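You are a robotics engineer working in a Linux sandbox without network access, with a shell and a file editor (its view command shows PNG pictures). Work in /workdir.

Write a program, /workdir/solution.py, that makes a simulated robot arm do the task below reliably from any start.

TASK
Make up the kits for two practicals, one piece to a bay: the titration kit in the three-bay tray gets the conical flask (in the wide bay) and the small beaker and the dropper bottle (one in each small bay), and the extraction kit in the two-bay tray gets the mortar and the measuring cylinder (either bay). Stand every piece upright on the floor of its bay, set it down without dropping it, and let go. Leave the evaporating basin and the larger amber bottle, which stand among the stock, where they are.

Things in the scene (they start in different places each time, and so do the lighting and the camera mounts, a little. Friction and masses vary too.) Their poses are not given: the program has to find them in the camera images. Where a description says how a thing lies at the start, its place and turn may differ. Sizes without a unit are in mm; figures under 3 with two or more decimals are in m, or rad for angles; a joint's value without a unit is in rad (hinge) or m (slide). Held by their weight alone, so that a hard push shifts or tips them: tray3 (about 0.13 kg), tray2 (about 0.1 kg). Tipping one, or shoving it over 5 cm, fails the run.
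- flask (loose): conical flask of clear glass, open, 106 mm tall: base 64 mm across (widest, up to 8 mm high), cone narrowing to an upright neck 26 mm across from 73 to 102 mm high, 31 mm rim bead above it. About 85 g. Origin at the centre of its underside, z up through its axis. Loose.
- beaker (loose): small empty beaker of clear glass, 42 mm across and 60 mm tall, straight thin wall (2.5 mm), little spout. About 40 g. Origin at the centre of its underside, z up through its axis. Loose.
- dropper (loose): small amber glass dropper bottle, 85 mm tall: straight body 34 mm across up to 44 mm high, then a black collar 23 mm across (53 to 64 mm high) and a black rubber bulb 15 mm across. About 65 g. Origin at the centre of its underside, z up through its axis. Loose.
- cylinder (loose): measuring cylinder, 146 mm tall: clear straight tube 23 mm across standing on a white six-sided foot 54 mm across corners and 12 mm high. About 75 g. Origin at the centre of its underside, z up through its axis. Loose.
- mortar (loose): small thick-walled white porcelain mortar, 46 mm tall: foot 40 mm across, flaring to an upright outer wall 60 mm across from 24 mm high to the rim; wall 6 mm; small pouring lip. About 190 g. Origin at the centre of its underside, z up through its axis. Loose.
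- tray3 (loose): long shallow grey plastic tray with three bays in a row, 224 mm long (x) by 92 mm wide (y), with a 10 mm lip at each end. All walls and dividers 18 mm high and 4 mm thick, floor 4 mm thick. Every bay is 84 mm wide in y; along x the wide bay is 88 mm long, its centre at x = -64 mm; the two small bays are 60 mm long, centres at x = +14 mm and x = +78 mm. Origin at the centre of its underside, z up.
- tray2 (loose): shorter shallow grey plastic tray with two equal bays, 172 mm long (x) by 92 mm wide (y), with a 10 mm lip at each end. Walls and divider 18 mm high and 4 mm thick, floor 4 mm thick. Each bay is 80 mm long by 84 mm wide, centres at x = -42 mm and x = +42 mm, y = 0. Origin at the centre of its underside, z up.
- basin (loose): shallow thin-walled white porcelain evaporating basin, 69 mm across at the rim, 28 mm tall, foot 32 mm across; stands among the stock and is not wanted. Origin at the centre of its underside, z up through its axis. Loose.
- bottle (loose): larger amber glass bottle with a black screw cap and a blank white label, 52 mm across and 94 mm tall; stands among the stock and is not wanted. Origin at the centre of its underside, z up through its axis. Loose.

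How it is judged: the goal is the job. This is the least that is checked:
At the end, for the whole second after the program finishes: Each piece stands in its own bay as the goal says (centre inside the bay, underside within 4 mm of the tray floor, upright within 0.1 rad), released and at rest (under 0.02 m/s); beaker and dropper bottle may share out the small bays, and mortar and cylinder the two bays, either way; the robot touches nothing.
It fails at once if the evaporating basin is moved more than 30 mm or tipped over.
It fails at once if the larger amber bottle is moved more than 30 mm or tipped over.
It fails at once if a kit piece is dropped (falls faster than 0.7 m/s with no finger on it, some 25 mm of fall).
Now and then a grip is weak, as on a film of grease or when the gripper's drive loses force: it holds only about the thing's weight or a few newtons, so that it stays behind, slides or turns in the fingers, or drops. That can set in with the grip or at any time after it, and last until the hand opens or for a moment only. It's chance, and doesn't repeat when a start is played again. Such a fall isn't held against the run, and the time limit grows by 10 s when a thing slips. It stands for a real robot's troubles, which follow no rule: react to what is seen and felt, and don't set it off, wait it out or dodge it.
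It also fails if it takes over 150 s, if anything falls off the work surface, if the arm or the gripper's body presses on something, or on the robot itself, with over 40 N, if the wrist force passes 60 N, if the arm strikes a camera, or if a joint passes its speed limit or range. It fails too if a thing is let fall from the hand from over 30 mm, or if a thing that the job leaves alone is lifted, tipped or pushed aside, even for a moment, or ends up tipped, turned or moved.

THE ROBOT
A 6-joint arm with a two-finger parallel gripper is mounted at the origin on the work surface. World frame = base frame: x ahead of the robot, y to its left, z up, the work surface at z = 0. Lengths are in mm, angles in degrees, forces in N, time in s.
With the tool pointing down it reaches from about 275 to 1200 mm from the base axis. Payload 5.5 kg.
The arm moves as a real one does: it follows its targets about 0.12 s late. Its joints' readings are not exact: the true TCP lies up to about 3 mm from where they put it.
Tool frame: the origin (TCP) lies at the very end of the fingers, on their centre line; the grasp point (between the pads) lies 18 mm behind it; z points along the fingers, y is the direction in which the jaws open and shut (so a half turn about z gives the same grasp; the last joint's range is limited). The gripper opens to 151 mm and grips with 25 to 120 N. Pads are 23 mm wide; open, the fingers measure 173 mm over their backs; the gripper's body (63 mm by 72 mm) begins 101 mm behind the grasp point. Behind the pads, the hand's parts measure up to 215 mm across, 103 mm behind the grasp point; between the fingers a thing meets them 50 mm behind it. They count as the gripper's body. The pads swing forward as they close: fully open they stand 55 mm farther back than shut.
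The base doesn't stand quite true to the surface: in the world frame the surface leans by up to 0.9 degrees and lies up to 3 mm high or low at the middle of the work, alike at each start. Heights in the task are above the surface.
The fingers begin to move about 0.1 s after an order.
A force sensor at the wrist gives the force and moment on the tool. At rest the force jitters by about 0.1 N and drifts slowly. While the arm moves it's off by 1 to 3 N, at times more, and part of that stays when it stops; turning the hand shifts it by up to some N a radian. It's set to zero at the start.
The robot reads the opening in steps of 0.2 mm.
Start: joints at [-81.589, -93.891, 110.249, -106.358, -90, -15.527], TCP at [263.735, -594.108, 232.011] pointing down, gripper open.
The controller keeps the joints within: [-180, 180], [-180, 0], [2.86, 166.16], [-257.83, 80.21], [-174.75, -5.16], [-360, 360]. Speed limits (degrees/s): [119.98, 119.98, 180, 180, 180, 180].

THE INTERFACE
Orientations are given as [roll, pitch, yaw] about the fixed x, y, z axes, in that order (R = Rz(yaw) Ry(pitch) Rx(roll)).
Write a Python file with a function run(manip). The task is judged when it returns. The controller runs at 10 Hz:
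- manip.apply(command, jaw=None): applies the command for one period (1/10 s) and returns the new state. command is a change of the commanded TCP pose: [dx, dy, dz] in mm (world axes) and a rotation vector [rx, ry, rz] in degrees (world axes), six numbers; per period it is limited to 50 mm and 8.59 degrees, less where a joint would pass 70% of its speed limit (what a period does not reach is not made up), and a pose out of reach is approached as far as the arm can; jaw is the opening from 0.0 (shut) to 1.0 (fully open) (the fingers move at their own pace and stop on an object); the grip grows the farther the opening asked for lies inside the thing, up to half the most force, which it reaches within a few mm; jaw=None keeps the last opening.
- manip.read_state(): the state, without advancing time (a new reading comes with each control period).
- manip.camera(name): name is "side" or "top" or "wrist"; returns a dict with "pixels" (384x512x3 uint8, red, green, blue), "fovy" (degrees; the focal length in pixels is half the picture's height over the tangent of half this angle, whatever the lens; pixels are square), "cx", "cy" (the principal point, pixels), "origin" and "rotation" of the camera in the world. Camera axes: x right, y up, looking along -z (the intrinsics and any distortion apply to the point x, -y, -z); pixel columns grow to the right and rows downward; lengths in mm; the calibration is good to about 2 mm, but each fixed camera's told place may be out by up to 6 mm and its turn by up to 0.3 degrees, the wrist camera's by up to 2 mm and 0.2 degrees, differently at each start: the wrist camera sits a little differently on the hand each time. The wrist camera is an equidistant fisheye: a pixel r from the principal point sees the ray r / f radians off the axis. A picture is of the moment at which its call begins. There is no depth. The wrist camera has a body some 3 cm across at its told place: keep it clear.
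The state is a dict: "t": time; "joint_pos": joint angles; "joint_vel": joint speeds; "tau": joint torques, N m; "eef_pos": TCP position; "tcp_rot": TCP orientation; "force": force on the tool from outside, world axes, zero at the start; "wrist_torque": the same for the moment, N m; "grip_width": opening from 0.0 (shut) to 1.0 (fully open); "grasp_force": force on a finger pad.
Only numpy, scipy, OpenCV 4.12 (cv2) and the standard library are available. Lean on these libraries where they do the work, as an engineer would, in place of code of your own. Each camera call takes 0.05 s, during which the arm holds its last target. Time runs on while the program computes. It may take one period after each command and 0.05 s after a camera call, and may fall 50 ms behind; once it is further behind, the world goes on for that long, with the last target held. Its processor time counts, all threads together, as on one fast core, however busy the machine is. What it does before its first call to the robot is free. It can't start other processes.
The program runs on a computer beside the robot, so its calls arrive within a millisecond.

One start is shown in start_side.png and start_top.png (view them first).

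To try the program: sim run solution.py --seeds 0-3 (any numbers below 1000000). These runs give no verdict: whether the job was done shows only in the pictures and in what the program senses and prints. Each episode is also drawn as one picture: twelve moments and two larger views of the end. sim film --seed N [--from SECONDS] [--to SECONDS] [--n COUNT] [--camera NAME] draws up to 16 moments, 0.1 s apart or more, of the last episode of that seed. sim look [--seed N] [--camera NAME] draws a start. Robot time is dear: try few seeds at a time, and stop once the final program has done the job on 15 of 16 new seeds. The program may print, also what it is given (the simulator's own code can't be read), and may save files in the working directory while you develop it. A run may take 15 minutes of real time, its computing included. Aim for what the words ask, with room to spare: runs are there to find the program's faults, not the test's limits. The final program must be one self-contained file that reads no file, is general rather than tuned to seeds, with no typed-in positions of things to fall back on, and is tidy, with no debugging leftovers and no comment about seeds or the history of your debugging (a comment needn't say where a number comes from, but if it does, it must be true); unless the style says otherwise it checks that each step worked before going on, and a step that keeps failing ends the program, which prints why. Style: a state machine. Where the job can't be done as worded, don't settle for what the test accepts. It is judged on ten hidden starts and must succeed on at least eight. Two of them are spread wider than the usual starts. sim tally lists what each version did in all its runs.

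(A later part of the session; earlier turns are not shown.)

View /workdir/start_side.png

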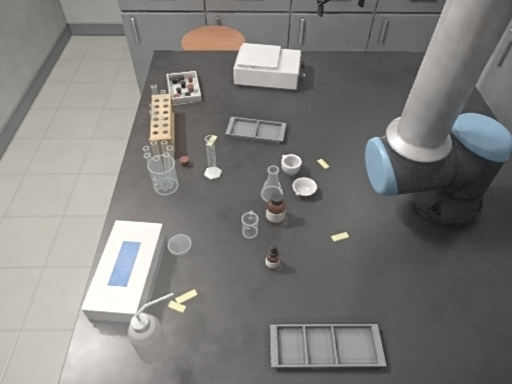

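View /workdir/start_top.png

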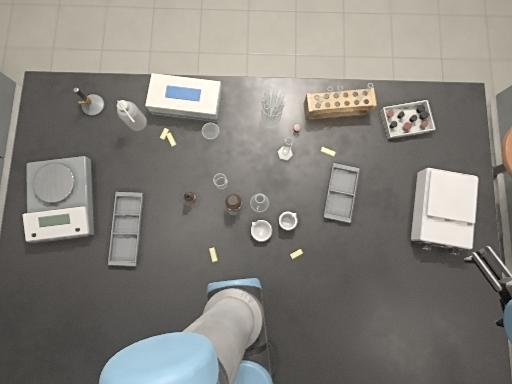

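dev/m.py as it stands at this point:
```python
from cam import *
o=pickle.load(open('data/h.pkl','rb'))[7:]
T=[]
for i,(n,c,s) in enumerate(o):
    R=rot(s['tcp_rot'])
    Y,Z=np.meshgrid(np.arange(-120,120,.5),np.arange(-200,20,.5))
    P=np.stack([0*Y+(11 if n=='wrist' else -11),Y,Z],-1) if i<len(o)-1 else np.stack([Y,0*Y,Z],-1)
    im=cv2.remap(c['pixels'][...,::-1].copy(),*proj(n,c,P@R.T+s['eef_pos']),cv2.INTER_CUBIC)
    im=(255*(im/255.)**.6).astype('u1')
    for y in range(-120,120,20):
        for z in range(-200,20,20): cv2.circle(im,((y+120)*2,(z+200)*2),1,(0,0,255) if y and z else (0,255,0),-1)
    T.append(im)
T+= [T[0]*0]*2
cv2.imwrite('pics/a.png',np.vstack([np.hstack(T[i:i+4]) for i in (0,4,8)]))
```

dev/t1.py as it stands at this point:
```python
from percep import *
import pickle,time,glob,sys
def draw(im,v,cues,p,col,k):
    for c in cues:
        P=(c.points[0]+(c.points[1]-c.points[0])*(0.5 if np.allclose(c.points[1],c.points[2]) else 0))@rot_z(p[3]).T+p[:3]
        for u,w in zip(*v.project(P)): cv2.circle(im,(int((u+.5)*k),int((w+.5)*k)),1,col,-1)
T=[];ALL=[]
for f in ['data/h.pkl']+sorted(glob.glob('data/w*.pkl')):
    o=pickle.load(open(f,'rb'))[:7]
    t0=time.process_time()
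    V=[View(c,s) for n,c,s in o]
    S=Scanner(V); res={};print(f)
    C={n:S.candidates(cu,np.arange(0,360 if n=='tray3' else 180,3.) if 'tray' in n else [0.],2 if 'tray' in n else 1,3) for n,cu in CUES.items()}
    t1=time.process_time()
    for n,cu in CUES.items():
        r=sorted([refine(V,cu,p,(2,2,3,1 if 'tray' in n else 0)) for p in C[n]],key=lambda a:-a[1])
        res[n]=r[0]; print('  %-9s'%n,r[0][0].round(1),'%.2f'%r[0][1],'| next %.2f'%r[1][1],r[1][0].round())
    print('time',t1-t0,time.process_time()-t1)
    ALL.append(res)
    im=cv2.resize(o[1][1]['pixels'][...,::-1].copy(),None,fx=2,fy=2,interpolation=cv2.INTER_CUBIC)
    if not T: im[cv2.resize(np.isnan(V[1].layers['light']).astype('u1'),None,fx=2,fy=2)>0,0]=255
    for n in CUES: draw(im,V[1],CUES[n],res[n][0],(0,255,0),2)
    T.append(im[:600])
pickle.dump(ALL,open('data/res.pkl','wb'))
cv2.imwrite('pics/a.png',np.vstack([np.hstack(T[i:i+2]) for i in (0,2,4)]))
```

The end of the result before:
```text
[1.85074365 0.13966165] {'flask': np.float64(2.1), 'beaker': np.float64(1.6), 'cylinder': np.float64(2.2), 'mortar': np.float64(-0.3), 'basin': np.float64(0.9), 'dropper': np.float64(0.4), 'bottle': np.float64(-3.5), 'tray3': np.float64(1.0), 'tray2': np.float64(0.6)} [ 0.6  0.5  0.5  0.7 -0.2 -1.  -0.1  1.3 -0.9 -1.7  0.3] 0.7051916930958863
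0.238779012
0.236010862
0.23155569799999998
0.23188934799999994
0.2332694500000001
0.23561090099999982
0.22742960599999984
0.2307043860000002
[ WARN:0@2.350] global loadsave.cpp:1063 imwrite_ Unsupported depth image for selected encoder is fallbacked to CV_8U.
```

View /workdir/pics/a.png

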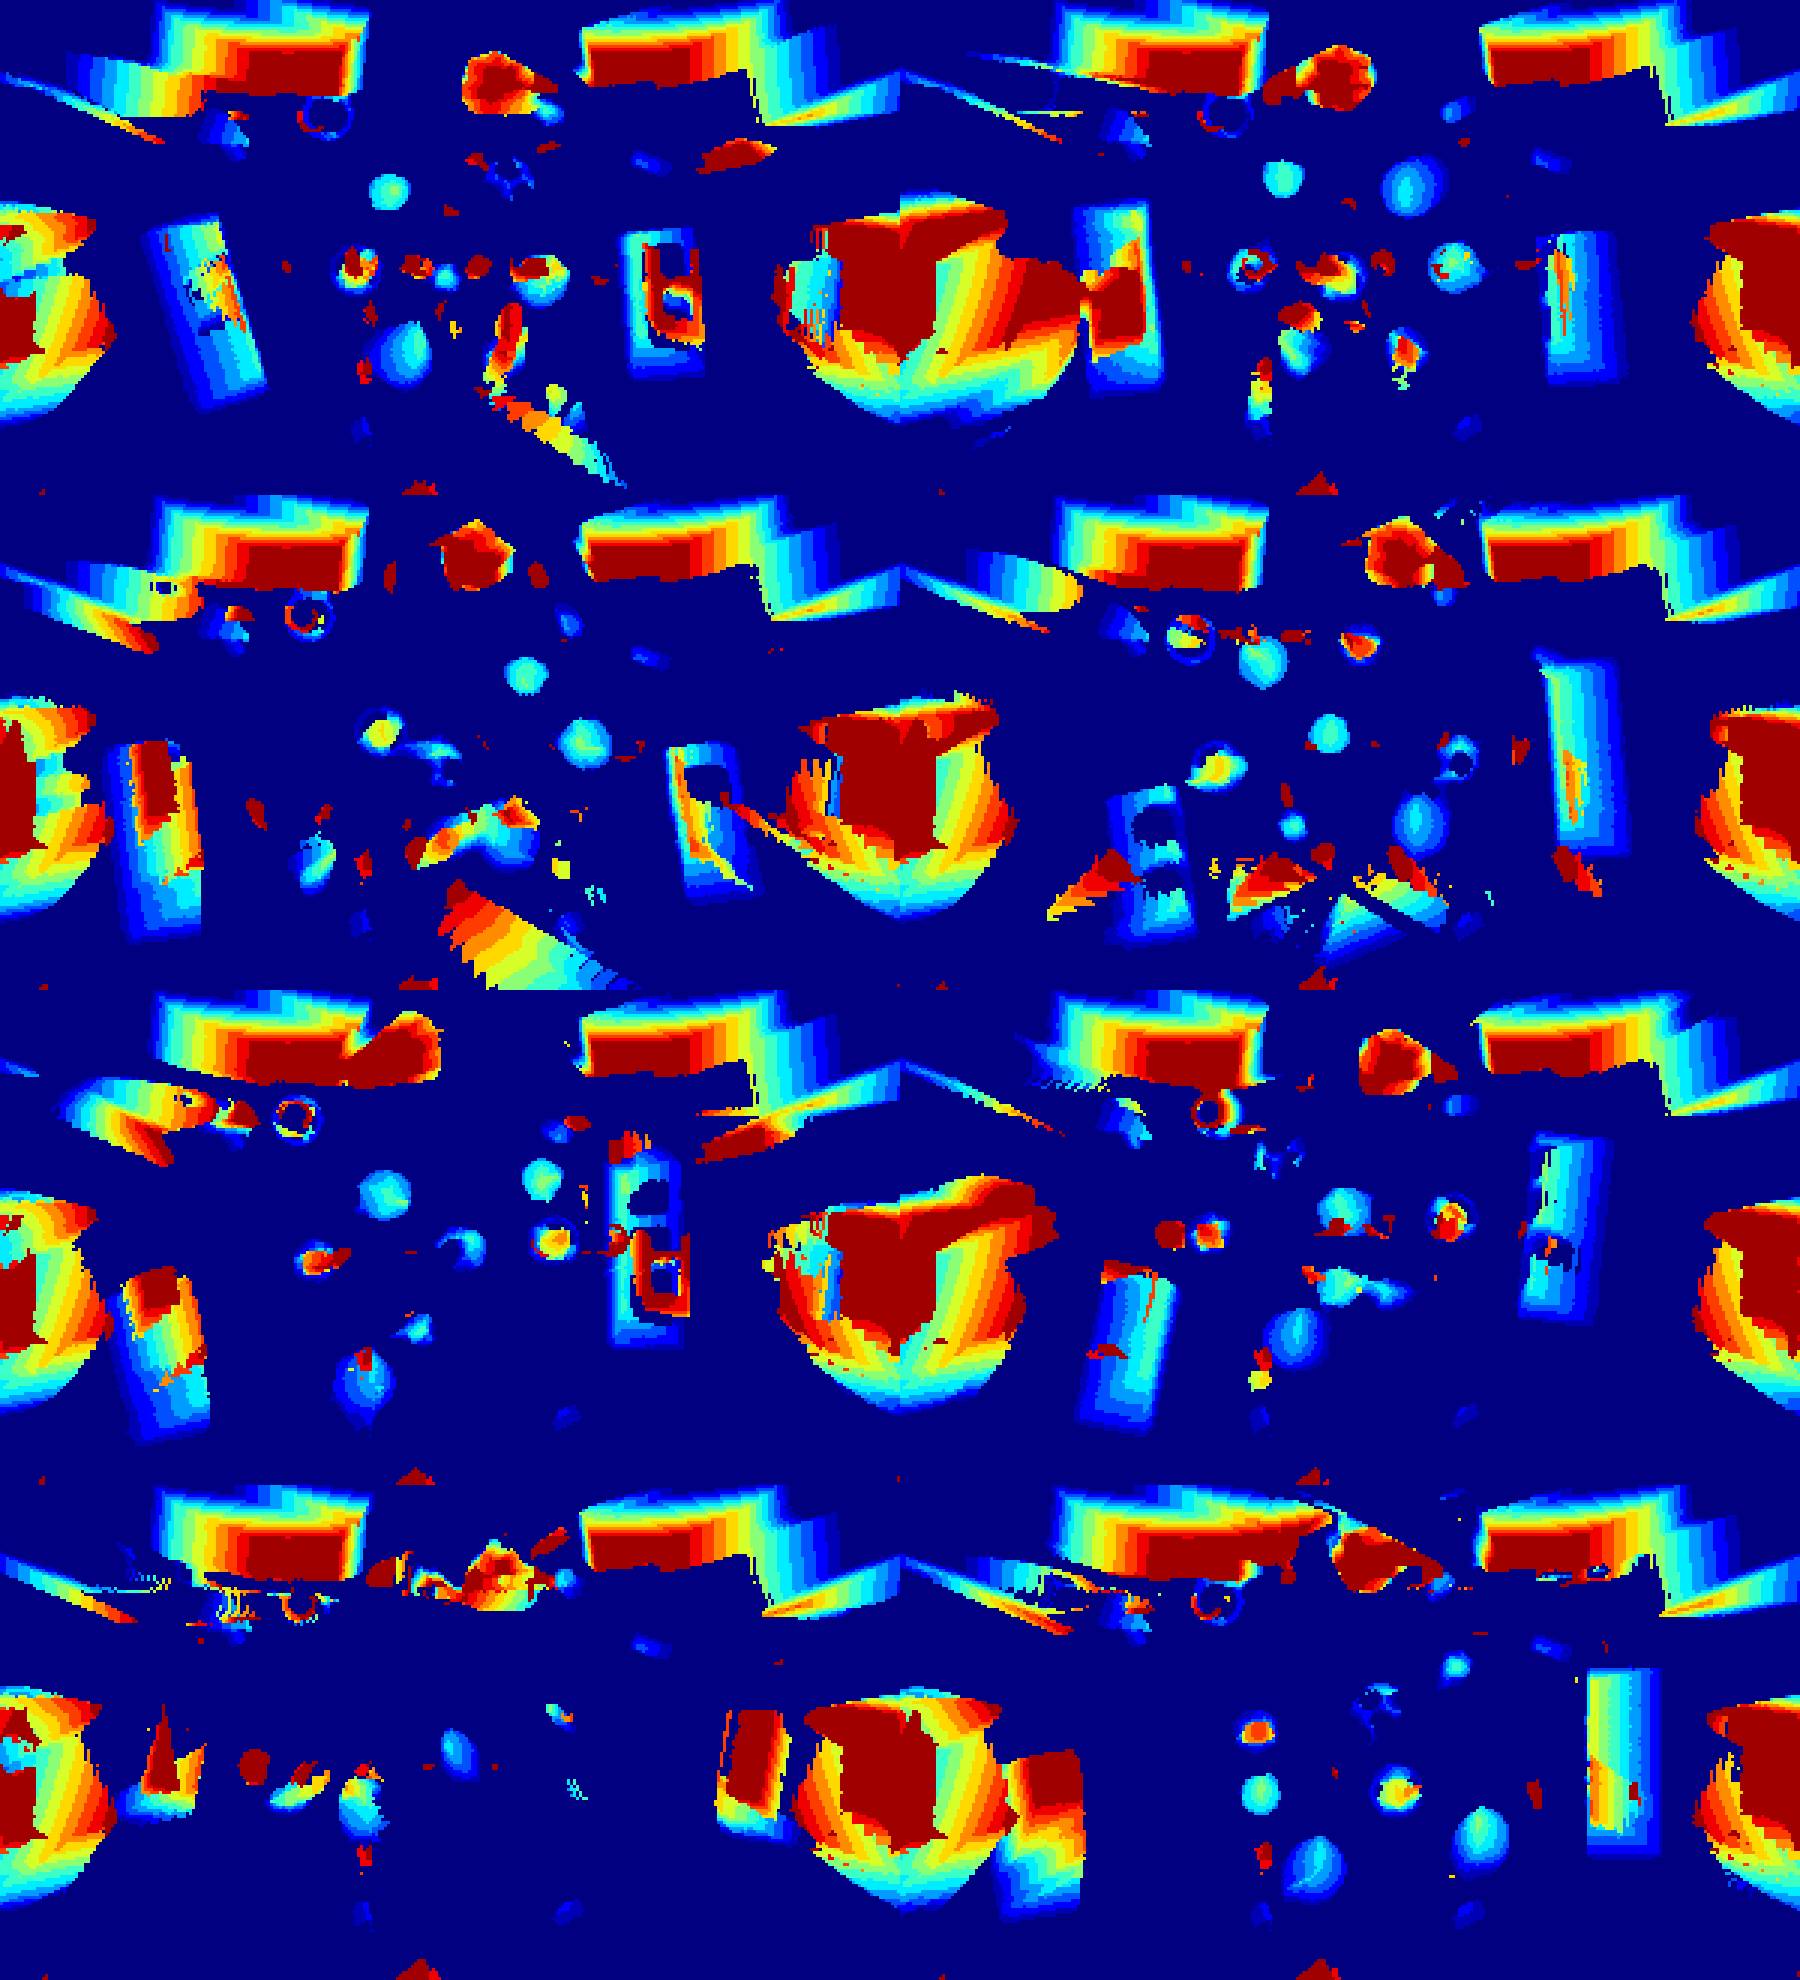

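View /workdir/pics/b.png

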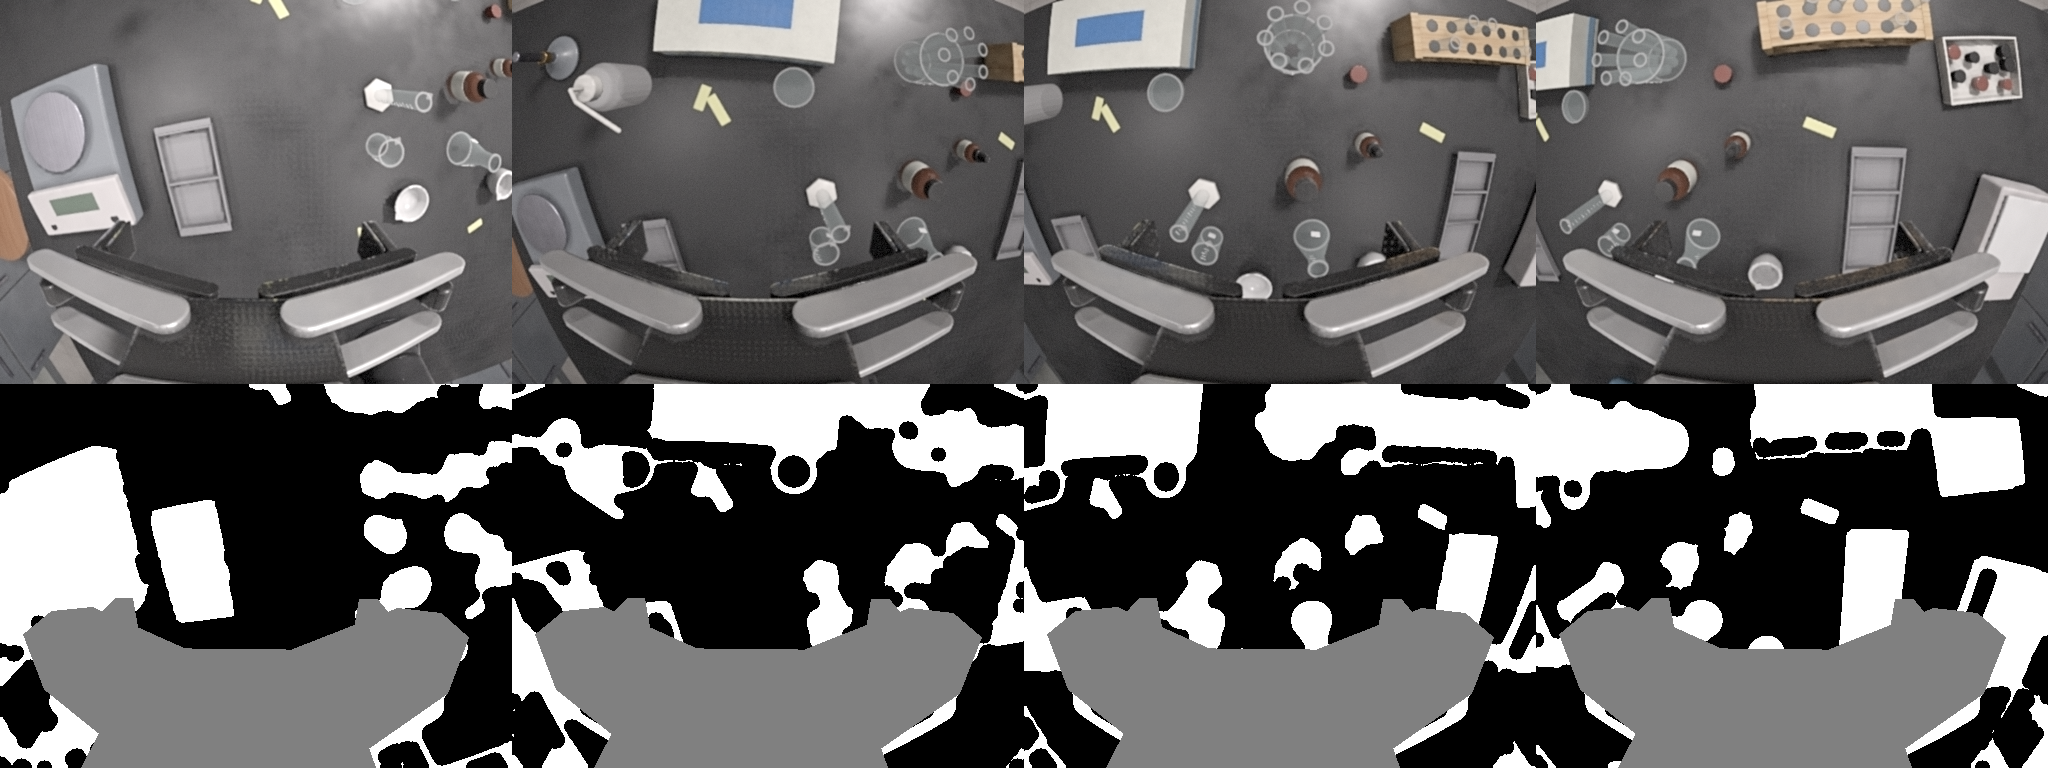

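```bash
cd /workdir; cat > solution.py <<'E'
"""Make up the titration and extraction kits: five pieces into the bays of two trays.

Things are found by matching their known outlines in several wrist pictures at once.
Each piece is gripped from above, carried low round the other things while the grip is
watched, set down by touch, and checked by sight. `Job` is the state machine.

Units are mm, degrees, N and s. A pose is (x, y, z, yaw) of the centre of an underside.
"""
import itertools
from dataclasses import dataclass

import cv2
import numpy as np
from scipy import ndimage
from scipy.spatial.transform import Rotation

cv2.setNumThreads(1)

# ---------------------------------------------------------------- robot and work area

JAW_SPAN = 151.0
FINGER_LINK = 80.0
JAW_GAP = 20.0        # opening beyond a piece's width on the way in and out
SQUEEZE = 10.0        # opening asked for inside a piece's width
TRAVEL_Z = 200.0
LOOK_Z = 250.0
AREA = (260.0, 920.0, -600.0, 600.0)    # x and y range that is searched and planned in
SURVEY_STOPS = [(500, -330), (500, -110), (500, 110), (500, 330), (670, 220), (670, 0), (670, -220)]
YAWS = np.arange(-120.0, 121.0, 10.0)
TIME_LIMIT = 150.0
MAX_TRIES = 5

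# ---------------------------------------------------------------- things

WALL, FLOOR, TRAY_WIDTH, LIP, BAY_WIDTH = 18.0, 4.0, 92.0, 10.0, 84.0
CARRY_HEIGHTS = (WALL + 8, 40.0, 58.0, 108.0, 160.0)


@dataclass
class Cue:
    """Probes along one feature: each point should outshine both of its flanks."""
    layer: str
    contrast: float
    points: np.ndarray    # (3, n, 3): the points, one flank, the other flank


@dataclass
class Ware:
    """A round thing."""
    cues: list
    outline: list         # (radius, height) of the columns that enclose it, tallest last
    width: float = 0.0    # between the pads
    tip: float = 0.0      # height of the fingertips on it
    spout: float = 0.0    # distance of its spout from the axis


@dataclass
class Tray:
    cues: list
    length: float


@dataclass(frozen=True)
class Bay:
    tray: str
    x: float
    length: float


def line(half_width=4.5):
    return 0.0, -half_width, half_width


def edge(half_width=2.5):
    return -half_width, half_width, half_width


def make_cue(xy, normals, height, offsets, contrast, layer="light"):
    flat = np.stack([xy + offset * normals for offset in offsets])
    return Cue(layer, contrast, np.dstack([flat, np.full(flat.shape[:2], height)]).astype(np.float32))


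def heading(degrees):
    return np.stack([np.cos(np.radians(degrees)), np.sin(np.radians(degrees))], -1)


def ring(radius, height, offsets, contrast, layer="light"):
    normals = heading(np.arange(0, 360, 15))
    return make_cue(radius * normals, normals, height, offsets, contrast, layer)


def make_tray(length, dividers):
    def strokes(xs, ys, normal, offsets):
        xy = np.array(list(itertools.product(xs, ys)), float)
        return make_cue(xy, np.array([normal(x) for x, _ in xy], float), WALL, offsets, 12)

    end, across = length / 2, np.linspace(-32, 32, 6)
    return Tray([strokes(np.linspace(14 - end, end - 14, 12), (-44, 44), lambda x: (0, 1), line()),
                 strokes(dividers, across, lambda x: (1, 0), line()),
                 strokes((-end - LIP, end + LIP), across, lambda x: (np.sign(x), 0), edge()),
                 strokes((4 - end, end - 4), across, lambda x: (-np.sign(x), 0), edge())], length)


WARES = {
    "flask": Ware([ring(14, 105.5, line(), 12), ring(31, 4, line(), 12)],
                  [(32, 22), (27, 42), (21, 60), (16, 106)], width=31, tip=72),
    "beaker": Ware([ring(20, 59.5, line(), 12), ring(20, 3.5, line(), 12)],
                   [(26, 60)], width=42, tip=22, spout=24),
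    "dropper": Ware([ring(17, 40.5, edge(3), 12, "amber"), ring(13, 48.5, (0, -11, 8), 12, "amber")],
                    [(17, 52), (12, 85)], width=34, tip=24),
    "cylinder": Ware([ring(11, 146, line(4), 12), ring(25, 12, edge(4.5), 40)],
                     [(27, 12), (16, 146)], width=23, tip=100, spout=15),
    "mortar": Ware([ring(30, 45, edge(), 40), ring(24, 45, edge(-2.5), 20)],
                   [(35, 46)], width=60, tip=20, spout=33),
    "basin": Ware([ring(34.5, 28, edge(), 40), ring(34.5, 28, (-17, 5, 5), 50)], [(40, 28)]),
    "bottle": Ware([ring(26, 56, edge(3), 12, "amber"), ring(21, 66, (0, -17, 9), 12, "amber")],
                   [(26, 74), (17, 94)]),
}
TRAYS = {"tray3": make_tray(224, (-18, 46)), "tray2": make_tray(172, (0,))}
THINGS = {**WARES, **TRAYS}

SMALL_BAYS = [Bay("tray3", 14, 60), Bay("tray3", 78, 60)]
EQUAL_BAYS = [Bay("tray2", -42, 80), Bay("tray2", 42, 80)]
KITS = {"flask": [Bay("tray3", -64, 88)], "beaker": SMALL_BAYS, "dropper": SMALL_BAYS,
        "cylinder": EQUAL_BAYS, "mortar": EQUAL_BAYS}


def turn(degrees, axis="z"):
    return Rotation.from_euler(axis, degrees, degrees=True).as_matrix()


def tip_retreat(opening):
    """How far the fingertips stand behind the TCP at this opening."""
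    return FINGER_LINK - np.sqrt(FINGER_LINK ** 2 - (opening / 2) ** 2)


def tcp_height(ware):
    """Height of the TCP over the underside of a gripped piece."""
    return ware.tip - tip_retreat(ware.width)


def lattice(cell):
    return np.arange(AREA[0], AREA[1], cell, np.float32), np.arange(AREA[2], AREA[3], cell, np.float32)


# ---------------------------------------------------------------- seeing

MIN_MATCH = 0.2


class View:
    """One picture, looked up by world points. Unseen places read NaN.

    Give the robot's state for the wrist camera, which is a fisheye and sees the hand.
    """

    def __init__(self, shot, state=None):
        self.fisheye = state is not None
        self.origin = np.asarray(shot["origin"], np.float32)
        self.rotation = turn(shot["rotation"], "xyz").astype(np.float32)
        self.rgb = cv2.GaussianBlur(shot["pixels"].astype(np.float32), (0, 0), 0.7)
        self.focal = float(self.rgb.shape[0] / 2 / np.tan(np.radians(shot["fovy"]) / 2))
        self.centre = float(shot["cx"]), float(shot["cy"])
        self.hidden = np.zeros(self.rgb.shape[:2], np.uint8)
        if self.fisheye:
            self.hide_hand(state)
        red, green, blue = cv2.split(self.rgb)
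        self.layers = {}
        self.add_layer("light", (red + green + blue) / 3)
        self.add_layer("amber", 200 * (red - green) / (red + green + 30))

    def add_layer(self, name, image):
        self.layers[name] = np.where(self.hidden, np.float32("nan"), image.astype(np.float32))

    def hide_hand(self, state):
        half = max(state["grip_width"], 0) * JAW_SPAN / 2
        tip = -tip_retreat(2 * half)
        links = ((half + 10, tip - 38), (half + 36, tip - 44), (half + 36, tip - 70), (8, -130), (38, -160))
        parts = [list(itertools.product((-24, 24), (-38, 38), (-132, -200)))]
        for side in (-1, 1):
            parts.append(list(itertools.product((-12, 12), (side * half, side * (half + 12)), (tip - 1, tip - 70))))
            parts.append([(x, side * y, z) for x in (-14, 20) for y, z in links])
        for corners in parts:
            world = np.array(corners) @ turn(state["tcp_rot"], "xyz").T + state["eef_pos"]
            pixels = np.column_stack(self.project(world)).round().astype(np.int32)
            cv2.fillConvexPoly(self.hidden, cv2.convexHull(pixels), 1)

    def project(self, points):
        local = (np.asarray(points, np.float32) - self.origin).reshape(-1, 3) @ self.rotation
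        x, y, z = np.ascontiguousarray(local.T).reshape(3, *np.shape(points)[:-1])
        if self.fisheye:
            r = np.sqrt(x * x + y * y) + 1e-6
            scale = self.focal * np.arctan2(r, -z) / r
        else:
            scale = self.focal / -z
        return self.centre[0] + scale * x, self.centre[1] - scale * y

    def sample(self, layer, points):
        u, v = self.project(points)
        rows = (-1, u.shape[-1])
        return cv2.remap(self.layers[layer], u.reshape(rows), v.reshape(rows), cv2.INTER_LINEAR,
                         borderValue=np.nan).reshape(u.shape)


def response(point, flank_a, flank_b, contrast):
    step = np.maximum(point - np.maximum(flank_a, flank_b) - 1, 0)
    return step / (step + contrast)


def match(views, cues, origins, rotations):
    """How well the cues show in the views, from 0 to 1, for each placing of a model."""
    scores = []
    for cue in cues:
        world = cue.points @ rotations.transpose(0, 2, 1)[:, None] + origins[:, None, None]
        values = np.stack([view.sample(cue.layer, world) for view in views])
        found = response(values[:, :, 0], values[:, :, 1], values[:, :, 2], cue.contrast)
        seen = np.isfinite(found).sum((0, 2)) + 0.3 * found.shape[2]
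        scores.append(np.nansum(found, (0, 2)) / seen + 0.02)
    return np.prod(scores, 0) ** (1 / len(cues))


def refine(views, name, pose, free_z=True):
    """Climb from a pose to the nearest best match. Returns the pose and its score."""
    steps = (2, 2, 3 if free_z else 0, 1 if name in TRAYS else 0)
    moves = np.array(list(itertools.product(*[(0, -s, s) if s else (0,) for s in steps])))
    pose = np.array(pose, float)
    for scale in (1, 0.5, 0.25):
        for _ in range(4):
            trials = pose + scale * moves
            scores = match(views, THINGS[name].cues, trials[:, :3], turn(trials[:, 3:]))
            pose = trials[scores.argmax()]
            if scores.argmax() == 0:
                break
    return pose, scores.max()


def spout_heading(views, ware, pose):
    angles = np.arange(0, 360, 5)
    points = np.column_stack([ware.spout * heading(angles), np.full(len(angles), ware.outline[-1][1])])
    light = np.stack([view.sample("light", points + pose[:3]) for view in views])
    bump = response(light, np.roll(light, 5, 1), np.roll(light, -5, 1), 20)
    return angles[ndimage.uniform_filter1d(np.nansum(bump, 0), 3, mode="wrap").argmax()]


class Scanner:
    """Proposes poses over the whole area by sliding cues over pictures laid on level planes."""
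    CELL, MARGIN = 2.5, 56

    def __init__(self, views):
        self.views = views
        self.xs, self.ys = lattice(self.CELL)
        self.planes, self.maps = {}, {}

    def plane(self, layer, height):
        if (layer, height) not in self.planes:
            grid = np.stack(np.broadcast_arrays(self.xs[:, None], self.ys, np.float32(height)), -1)
            images = np.stack([view.sample(layer, grid) for view in self.views])
            self.planes[layer, height] = images, np.isfinite(images).sum(0, dtype=np.float32) + 0.5
        return self.planes[layer, height]

    def evidence(self, cue, flanks):
        height = float(cue.points[0, 0, 2])
        key = cue.layer, cue.contrast, height, tuple(sorted(map(tuple, flanks)))
        if key not in self.maps:
            images, seen = self.plane(cue.layer, height)
            total = np.zeros_like(seen)
            for image in images:
                a, b = (np.roll(image, (-i, -j), (0, 1)) for i, j in flanks)
                total += cv2.dilate(np.fmax(response(image, a, b, cue.contrast), 0), None)
            self.maps[key] = np.pad(total / seen, self.MARGIN)
        return self.maps[key]

    def score(self, cue, yaw, stride):
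        points = (cue.points @ turn(yaw).T)[..., :2] / self.CELL
        cells = points[0].round().astype(int) + self.MARGIN
        flanks = (points[1:] - points[0]).round().astype(int).transpose(1, 0, 2).tolist()
        return sum(self.evidence(cue, pair)[i:i + len(self.xs):stride, j:j + len(self.ys):stride]
                   for (i, j), pair in zip(cells, flanks))

    def candidates(self, name, count=5):
        yaws, stride = (np.arange(0.0, 360, 3), 2) if name in TRAYS else ([0.0], 1)
        volume = [np.prod([self.score(cue, yaw, stride) for cue in THINGS[name].cues], 0) for yaw in yaws]
        best, best_yaw = np.max(volume, 0), np.argmax(volume, 0)
        for _ in range(count):
            i, j = np.unravel_index(best.argmax(), best.shape)
            yield self.xs[i * stride], self.ys[j * stride], 0.0, yaws[best_yaw[i, j]]
            cv2.circle(best, (int(j), int(i)), int(20 / self.CELL / stride), 0, -1)


def find_things(views, names):
    """Poses of the named things; the best match claims a place first."""
    scanner = Scanner(views)
    fits = [(name, *refine(views, name, guess)) for name in names for guess in scanner.candidates(name)]
    poses = {}
    for name, pose, score in sorted(fits, key=lambda fit: -fit[2]):
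        rivals = [other for key, other in poses.items() if (key in TRAYS) == (name in TRAYS)]
        taken = any(np.hypot(*(pose - other)[:2]) < (80 if name in TRAYS else 30) for other in rivals)
        if name not in poses and score > MIN_MATCH and abs(pose[2]) < 16 and not taken:
            poses[name] = pose
    return poses


def busy_pixels(view):
    """Where a picture shows something other than the plain dark bench."""
    rgb = cv2.GaussianBlur(view.rgb, (0, 0), 0.7)
    light = rgb.mean(2)
    busy = (cv2.morphologyEx(light, cv2.MORPH_GRADIENT, np.ones((3, 3))) > 9) | (light > 150) | (np.ptp(rgb, 2) > 25)
    disc = cv2.getStructuringElement(cv2.MORPH_ELLIPSE, (17, 17))
    busy = cv2.morphologyEx(busy.astype(np.uint8), cv2.MORPH_CLOSE, disc)
    return busy if view.fisheye else cv2.dilate(busy, np.ones((7, 7)))


# ---------------------------------------------------------------- the scene

class Scene:
    """What is known of the bench: its plane, the things' poses and the heights of the clutter."""
    CELL = 2.0

    def __init__(self, poses, views):
        self.poses = poses
        points = np.array(list(poses.values()))
        self.plane = np.linalg.lstsq(np.column_stack([points[:, :2], np.ones(len(points))]),
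                                     points[:, 2], rcond=None)[0]
        for pose in poses.values():
            pose[2] = self.level(pose)
        self.xs, self.ys = lattice(self.CELL)
        self.clutter = self.carve_clutter(views)

    def level(self, point):
        return point[..., :2] @ self.plane[:2] + self.plane[2]

    def cells(self, xy):
        index = np.rint((xy - (AREA[0], AREA[2])) / self.CELL).astype(np.int32)
        return np.clip(index, 0, (len(self.xs) - 1, len(self.ys) - 1)).astype(np.int32)

    def heights(self, without=None):
        """Height map of the known things."""
        image = np.zeros((len(self.xs), len(self.ys)), np.float32)
        for name, tray in TRAYS.items():
            pose = self.poses[name]
            corners = np.array([(1, 1), (1, -1), (-1, -1), (-1, 1)]) * (tray.length / 2 + LIP, TRAY_WIDTH / 2)
            cells = self.cells(corners @ turn(pose[3])[:2, :2].T + pose[:2])
            cv2.fillConvexPoly(image, cells[:, ::-1].copy(), WALL)
        for name in WARES.keys() - {without}:
            pose = self.poses[name]
            distance = np.hypot(self.xs[:, None] - pose[0], self.ys - pose[1])
            for radius, height in WARES[name].outline:
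                np.maximum(image, height + pose[2] - self.level(pose), out=image, where=distance <= radius)
        return image

    def carve_clutter(self, views):
        """Height map of whatever else stands on the bench and looks busy from every side."""
        for view in views:
            view.add_layer("busy", busy_pixels(view))
        xy = np.stack(np.broadcast_arrays(self.xs[::2, None], self.ys[::2]), -1)
        unknown = cv2.distanceTransform(np.uint8(self.heights()[::2, ::2] == 0), cv2.DIST_L2, 3) > 4
        standing, heights = unknown, np.zeros(unknown.shape, np.float32)
        for height in range(10, 240, 12):
            busy = np.stack([view.sample("busy", np.dstack([xy, self.level(xy) + height])) for view in views])
            seen = np.isfinite(busy).sum(0)
            supported = ndimage.binary_dilation(standing)
            standing = supported & unknown & (seen >= 2) & (np.nansum(busy, 0) > seen - 0.5)
            heights[standing] = height
        return cv2.resize(heights, (len(self.ys), len(self.xs)), interpolation=cv2.INTER_NEAREST)

    def bay_centre(self, bay):
        tray = self.poses[bay.tray]
        xy = tray[:2] + bay.x * heading(tray[3])
        return np.append(xy, self.level(xy) + FLOOR)

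    def offset_in(self, bay, point):
        return (point[:3] - self.bay_centre(bay)) @ turn(self.poses[bay.tray][3])

    def bay_of(self, name):
        """The bay of its kit on whose floor the piece stands, or None."""
        for bay in KITS[name]:
            if np.all(np.abs(self.offset_in(bay, self.poses[name])) < (bay.length / 2 - 12, BAY_WIDTH / 2 - 12, 6)):
                return bay
        return None


# ---------------------------------------------------------------- planning

def hand_discs(ware, opening):
    """The hand as columns (x, y, bottom, radius), measured from the underside of the piece."""
    half = opening / 2
    tip = tcp_height(ware) + tip_retreat(opening)
    finger = ((6, half + 5, tip, 8), (6, half + 12, tip + 28, 12), (9, half + 21, tip + 40, 15))
    discs = [(i * x, j * y, z, r) for x, y, z, r in finger for i in (-1, 1) for j in (-1, 1)]
    return discs + [(0, 0, tcp_height(ware) + 115, 48), (90, 0, tcp_height(ware) + 200, 25)]


class Room:
    """Free space round one piece, as distances to everything taller than a given height."""
    CLUTTER_TRUST = 0.3    # the carved clutter is larger than life

    def __init__(self, scene, name):
        self.scene = scene
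        self.maps = scene.heights(without=name), scene.clutter
        self.fields = {}

    def distances(self, height):
        height = 4 * ((height - 2) // 4)
        if height not in self.fields:
            self.fields[height] = np.stack([cv2.distanceTransform(np.uint8(image <= height), cv2.DIST_L2, 5)
                                            for image in self.maps]).clip(0, 100) * self.scene.CELL
        return self.fields[height]

    def gaps(self, discs, xy, lift, yaw):
        """Least gap from the discs to the known things, and to the clutter."""
        ahead, aside = heading(yaw), heading(yaw + 90)
        least = np.inf
        for x, y, bottom, radius in discs:
            cells = self.scene.cells(xy + x * ahead + y * aside)
            least = np.minimum(least, self.distances(lift + bottom)[:, cells[..., 0], cells[..., 1]] - radius)
        return least

    def risk(self, discs, xy, lift, yaw):
        known, clutter = self.gaps(discs, xy, lift, yaw)
        return 200 * (np.exp(-known / 4) + self.CLUTTER_TRUST * np.exp(-clutter.clip(-4) / 4))


@dataclass
class Plan:
    cost: float
    name: str
    bay: Bay
    path: np.ndarray    # poses of the piece's underside, with the hand's yaw


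def curves(start, goal, samples=40):
    """A fan of quadratic Bezier curves between two points."""
    along = goal - start
    aside = np.array([-along[1], along[0]]) / max(np.hypot(*along), 1e-6)
    controls = np.array([start + u * along + v * aside
                         for u in (0.5, -0.3, 0.1, 0.9, 1.3) for v in np.arange(-400, 401, 25)])
    t = np.linspace(0, 1, samples)[:, None]
    return (1 - t) ** 2 * start + 2 * t * (1 - t) * controls[:, None] + t ** 2 * goal


def plan_move(scene, room, name, bay):
    """The cheapest way to bring a piece to a bay, or None if the hand fits at neither yaw."""
    ware, start, goal = WARES[name], scene.poses[name], scene.bay_centre(bay)
    open_hand = hand_discs(ware, ware.width + JAW_GAP)
    ends = (start[:2], start[2] - scene.level(start)), (goal[:2], FLOOR)
    pick, place = (np.where(room.gaps(open_hand, *end, YAWS)[0] > 2, room.risk(open_hand, *end, YAWS), np.inf)
                   for end in ends)
    if ware.spout:
        off_pads = np.abs((start[3] - YAWS) % 180 - 90)
        pick = pick + 2 * np.maximum(0, np.degrees(np.arctan2(17, ware.spout)) + 12 - off_pads)
    pairs = (pick + 0.005 * np.abs(YAWS))[:, None] + place + 0.02 * np.abs(YAWS[:, None] - YAWS)
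    i, j = np.unravel_index(pairs.argmin(), pairs.shape)
    if np.isinf(pairs[i, j]):
        return None

    xy = curves(start[:2], goal[:2])
    yaw = np.linspace(YAWS[i], YAWS[j], xy.shape[1])
    steps = np.linalg.norm(np.gradient(xy, axis=1), axis=2)
    astray = np.any((np.hypot(xy[..., 0], xy[..., 1]) < 320) | (xy[..., 0] < AREA[0] + 20), axis=1)
    loaded_hand = hand_discs(ware, ware.width) + [(0, 0, 0, ware.outline[0][0])]
    best = None
    for lift in CARRY_HEIGHTS:
        least = pairs[i, j] + 0.5 * (lift - CARRY_HEIGHTS[0])
        if best and least > best.cost:
            break
        costs = least + 1e4 * astray + (steps * (0.01 + 0.03 * room.risk(loaded_hand, xy, lift, yaw))).sum(1)
        if not best or costs.min() < best.cost:
            route = xy[costs.argmin()]
            best = Plan(costs.min(), name, bay, np.column_stack([route, scene.level(route) + lift, yaw]))
    return best


# ---------------------------------------------------------------- moving

class Arm:
    """Smooth moves of the hand, which always points down. `target` is (x, y, z, yaw)."""

    def __init__(self, manip):
        self.manip = manip
        self.state = manip.read_state()
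        self.target = np.append(self.state["eef_pos"], self.state["tcp_rot"][2])

    @property
    def opening(self):
        return self.state["grip_width"] * JAW_SPAN

    def step(self, target=None, opening=None):
        change = np.zeros(4) if target is None else target - self.target
        self.target = self.target + change
        jaw = None if opening is None else opening / JAW_SPAN
        self.state = self.manip.apply([*change[:3], 0, 0, change[3]], jaw)

    def wait(self, periods, opening=None):
        for _ in range(periods):
            self.step(opening=opening)

    def waypoints(self, path, stride):
        """Targets along a polyline from here, eased in and out, at most `stride` apart."""
        path = np.vstack([self.target, path])
        along = np.append(0, np.cumsum(np.linalg.norm(np.diff(path, axis=0) * (1, 1, 1, 5), axis=1) + 1e-6))
        ramp = min(4.0, np.sqrt(4 * along[-1] / stride))
        count = int(np.ceil(along[-1] / stride + ramp))
        middle = np.arange(count) + 0.5
        speed = np.minimum(1, np.minimum(middle, count - middle) / ramp)
        reached = np.cumsum(speed) / speed.sum() * along[-1]
        return np.column_stack([np.interp(reached, along, column) for column in path.T])

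    def move(self, target, stride=36.0, opening=None):
        for waypoint in self.waypoints(target, stride):
            self.step(waypoint, opening)

    def at_height(self, z):
        return np.array([*self.target[:2], z, self.target[3]])

    def move_until_touch(self, z, stride, limit):
        """Move straight down to z; stop, undo the last push and return True on a push back."""
        resting = self.state["force"][2]
        for waypoint in self.waypoints(self.at_height(z), stride):
            self.step(waypoint)
            if self.state["force"][2] - resting > limit:
                self.step(self.at_height(self.state["eef_pos"][2]))
                return True
        return False

    def view(self):
        shot = self.manip.camera("wrist")
        return View(shot, self.state)

    def view_from(self, x, y):
        self.move([x, y, LOOK_Z, 0], opening=JAW_SPAN)
        self.wait(2)
        return self.view()


# ---------------------------------------------------------------- the job

class GiveUp(Exception):
    pass


class Job:
    """Each state is a method that does one step, checks it, and returns the next state."""

    def __init__(self, manip):
        self.arm = Arm(manip)
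        self.fixed_views = [View(manip.camera(name)) for name in ("top", "side")]
        self.scene = None
        self.plan = None
        self.failures = {}

    def run(self):
        state = self.survey
        while state:
            print(f"{self.arm.state['t']:6.1f} {state.__name__}")
            state = state()

    def note(self, text):
        print(f"{self.arm.state['t']:6.1f} s: {text}")

    def failed(self, subject, why, next_state):
        self.failures[subject] = self.failures.get(subject, 0) + 1
        self.note(f"{subject}: {why}")
        if self.failures[subject] >= MAX_TRIES:
            raise GiveUp(f"{subject}: {why} ({MAX_TRIES} failed tries)")
        return next_state

    @property
    def ware(self):
        return WARES[self.plan.name]

    def survey(self):
        views = [self.arm.view_from(*stop) for stop in SURVEY_STOPS]
        poses = find_things(views, THINGS)
        missing = THINGS.keys() - poses.keys()
        if missing:
            return self.failed("survey", f"cannot find {', '.join(sorted(missing))}", self.survey)
        for name, ware in WARES.items():
            if ware.spout:
                poses[name][3] = spout_heading(views, ware, poses[name])
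        if self.scene:
            self.scene.poses = poses
        else:
            self.scene = Scene(poses, views + self.fixed_views)
        print({k: v.round(1).tolist() for k, v in poses.items()}, self.scene.plane)
        return self.choose

    def choose(self):
        seated = {name: self.scene.bay_of(name) for name in KITS}
        waiting = [name for name in KITS if not seated[name]]
        if not waiting:
            self.note("both kits are made up")
            return None
        plans = []
        for name in waiting:
            room = Room(self.scene, name)
            plans += [plan_move(self.scene, room, name, bay) for bay in KITS[name] if bay not in seated.values()]
        self.plan = min(filter(None, plans), key=lambda plan: plan.cost, default=None)
        if not self.plan:
            return self.failed("plan", f"no room for the hand at {', '.join(waiting)}", self.survey)
        print(self.plan.name, self.plan.bay, round(self.plan.cost, 1), self.plan.path[[0, 20, -1]].round().tolist())
        return self.approach

    def approach(self):
        name, pose = self.plan.name, self.scene.poses[self.plan.name]
        self.arm.move([*pose[:2], TRAVEL_Z, self.plan.path[0, 3]], opening=self.ware.width + JAW_GAP)
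        self.arm.wait(2)
        seen, score = refine([self.arm.view()], name, pose, free_z=False)
        print("   seen", (seen - pose).round(1), round(score, 2))
        if self.arm.move_until_touch(pose[2] + tcp_height(self.ware), 16, 7):
            return self.failed(name, "the fingers met something on the way down", self.withdraw)
        return self.grip

    def grip(self):
        width = self.ware.width
        for opening in np.linspace(width + JAW_GAP, width - SQUEEZE, 7)[1:]:
            self.arm.step(opening=opening)
        self.arm.wait(3)
        print("   grip", round(self.arm.opening, 1), round(self.arm.state["grasp_force"], 1), self.arm.state["force"].round(1))
        if abs(self.arm.opening - width) > 5:
            return self.failed(self.plan.name, f"the jaws stopped at {self.arm.opening:.0f} mm", self.release)
        return self.carry

    def carry(self):
        path = self.plan.path + (0, 0, tcp_height(self.ware), 0)
        self.arm.view()
        for leg, stride in ((path[:1], 10), (path, 24)):
            for waypoint in self.arm.waypoints(leg, stride):
                self.arm.step(waypoint)
                self.arm.view()
        return self.set_down

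    def set_down(self):
        floor = self.scene.bay_centre(self.plan.bay)[2] + tcp_height(self.ware)
        self.arm.wait(2)
        touched = self.arm.move_until_touch(floor + 4, 4, 4) or self.arm.move_until_touch(floor - 6, 0.7, 3)
        print("   touch", touched, round(self.arm.state["eef_pos"][2] - floor, 1), self.arm.state["force"].round(1))
        return self.release

    def release(self):
        for opening in np.linspace(self.arm.opening, self.arm.opening + JAW_GAP, 4)[1:]:
            self.arm.step(opening=opening)
        self.arm.wait(2)
        return self.withdraw

    def withdraw(self):
        self.arm.move(self.arm.at_height(TRAVEL_Z), 28)
        return self.inspect

    def inspect(self):
        name, bay = self.plan.name, self.plan.bay
        x, y = self.arm.target[:2]
        views = [self.arm.view_from(x - 30, y + side * np.sign(y)) for side in (40, -110)]
        tray, tray_score = refine(views, bay.tray, self.scene.poses[bay.tray])
        pose, score = refine(views, name, [x, y, self.scene.bay_centre(bay)[2], 0])
        print("   tray", (tray - self.scene.poses[bay.tray]).round(1), round(tray_score, 2), "piece", self.scene.offset_in(bay, pose).round(1), round(score, 2))
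        self.scene.poses[name] = pose
        if score < MIN_MATCH or not self.scene.bay_of(name):
            return self.failed(name, "not in its bay", self.survey)
        return self.choose


def run(manip):
    try:
        Job(manip).run()
    except GiveUp as reason:
        print(f"giving up: {reason}")
E
cat > dev/wrap.py <<'E'

# ---- dev logging
_run=run
def run(manip):
    import pickle,time,os,traceback,builtins
    log=[];txt=[]
    class M:
        def read_state(s): return manip.read_state()
        def apply(s,c,j=None):
            st=manip.apply(c,j); log.append(('a',c,j,st)); return st
        def camera(s,n):
            st=manip.read_state(); c=manip.camera(n); log.append(('c',n,c,st)); return c
    def pr(*a):
        builtins.print(*a); log.append(('p',' '.join(map(str,a))))
    globals()['print']=pr
    tag='%d'%(time.time()*1000%1e8); builtins.print('LOG',tag)
    try: _run(M())
    except Exception: traceback.print_exc(); builtins.print(traceback.format_exc())
    finally:
        pickle.dump(log,open('data/log_%s.pkl'%tag,'wb'))
E
cat > dev/go.sh <<'E'
#!/bin/bash
cd /workdir; cat solution.py dev/wrap.py > dev/logged.py
sim run dev/logged.py --seeds $1 > dev/out.txt 2>&1
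awk '/^seed .*: /{s=$2; sub(":","",s)} /LOG/{print "mv data/log_"$2".pkl data/L"s".pkl"}' dev/out.txt | sh
cat dev/out.txt
E
chmod +x dev/go.sh
cat > dev/t3.py <<'E'
import sys; sys.path.insert(0,'.')
from solution import *
import pickle,time,glob
T=[]
for f in sorted(glob.glob('data/v*.pkl'))[:0]+(['data/h.pkl']+sorted(glob.glob('data/w*.pkl'))):
    o=pickle.load(open(f,'rb'))[:7]
    V=[View(c,s) for n,c,s in o]
    t0=time.process_time()
    P=find_things(V,THINGS); t1=time.process_time()
    for n,w in WARES.items():
        if w.spout: P[n][3]=spout_heading(V,w,P[n])
    sc=Scene(P,V); t2=time.process_time()
    im=cv2.applyColorMap((np.maximum(sc.clutter,sc.heights())).astype('u1'),cv2.COLORMAP_TURBO)
    for n,w in WARES.items():
        if w.spout: cv2.line(im,sc.cells(P[n][:2])[::-1].tolist(),sc.cells(P[n][:2]+45*heading(P[n][3]))[::-1].tolist(),(0,0,255),1)
    out=[]
    for k in range(5):
        seated={n:sc.bay_of(n) for n in KITS}; plans=[]
        for n in KITS:
            if not seated[n]:
                r=Room(sc,n); plans+=[plan_move(sc,r,n,b) for b in KITS[n] if b not in seated.values()]
        p=min(filter(None,plans),key=lambda p:p.cost)
        out.append('%s %.0f h%.0f y%.0f>%.0f'%(p.name,p.cost,p.path[0,2]-sc.level(p.path[0]),p.path[0,3],p.path[-1,3]))
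        cv2.polylines(im,[sc.cells(p.path[:,:2])[:,::-1].copy()],False,(255,255,255))
        for e in (0,-1): cv2.line(im,*[sc.cells(p.path[e,:2]+s*40*heading(p.path[e,3]+90))[::-1].tolist() for s in (-1,1)],(255,0,255),1)
        sc.poses[p.name]=np.append(sc.bay_centre(p.bay),0)
    print(f,len(P),'%.1f %.1f %.1f'%(t1-t0,t2-t1,time.process_time()-t2),out)
    T.append(im[::-1,::-1])
T.append(T[0]*0)
cv2.imwrite('pics/a.png',np.vstack([np.hstack(T[i:i+3]) for i in (0,3,6,9)]))
E
OMP_NUM_THREADS=1 python3 dev/t3.py
```

View /workdir/pics/a.png

```text
data/h.pkl 9 2.0 0.3 1.0 ['mortar 2 h26 y-30>-30', 'flask 2 h26 y0>0', 'cylinder 2 h26 y0>0', 'beaker 3 h26 y-10>-10', 'dropper 4 h26 y20>20']
data/w00.pkl 9 1.7 0.3 1.2 ['mortar 2 h26 y60>60', 'cylinder 3 h26 y0>0', 'beaker 3 h26 y80>80', 'flask 6 h26 y20>20', 'dropper 39 h26 y-20>-20']
data/w01.pkl 9 1.7 0.3 1.1 ['mortar 2 h26 y30>30', 'flask 4 h26 y20>20', 'beaker 6 h26 y-50>-50', 'dropper 11 h26 y0>0', 'cylinder 13 h40 y-40>-40']
data/w02.pkl 9 1.7 0.3 1.4 ['beaker 4 h26 y0>0', 'dropper 5 h26 y0>0', 'cylinder 5 h26 y-70>-70', 'flask 13 h40 y0>0', 'mortar 7 h26 y-40>-30']
data/w03.pkl 9 1.7 0.3 1.1 ['flask 2 h26 y0>0', 'beaker 2 h26 y-10>-10', 'cylinder 3 h26 y-50>-50', 'mortar 6 h26 y60>50', 'dropper 9 h26 y-40>0']
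data/w04.pkl 9 1.7 0.4 1.4 ['flask 2 h26 y0>0', 'cylinder 2 h26 y10>10', 'dropper 5 h26 y-90>-90', 'beaker 14 h26 y-70>-20', 'mortar 14 h40 y-80>-50']
data/w05.pkl 9 1.6 0.3 1.5 ['flask 2 h26 y0>0', 'cylinder 3 h26 y30>40', 'beaker 13 h40 y40>40', 'mortar 25 h40 y30>120', 'dropper 218 h108 y60>-10']
data/w06.pkl 9 1.8 0.4 1.3 ['dropper 3 h26 y-60>-60', 'flask 3 h26 y0>0', 'cylinder 4 h26 y-50>-50', 'beaker 7 h26 y0>0', 'mortar 10 h26 y-20>40']
data/w07.pkl 9 1.7 0.4 1.3 ['mortar 5 h26 y-20>-20', 'cylinder 10 h26 y0>0', 'beaker 16 h40 y-30>-30', 'flask 17 h40 y0>0', 'dropper 46 h26 y-100>-20']
data/w08.pkl 9 1.7 0.3 1.1 ['beaker 3 h26 y-50>-50', 'cylinder 3 h26 y10>10', 'flask 7 h26 y0>0', 'mortar 16 h40 y30>30', 'dropper 9 h26 y50>20']
data/w09.pkl 9 1.6 0.3 1.3 ['cylinder 2 h26 y0>0', 'flask 4 h26 y40>40', 'dropper 5 h26 y-10>-10', 'mortar 14 h40 y0>0', 'beaker 9 h26 y50>30']
```

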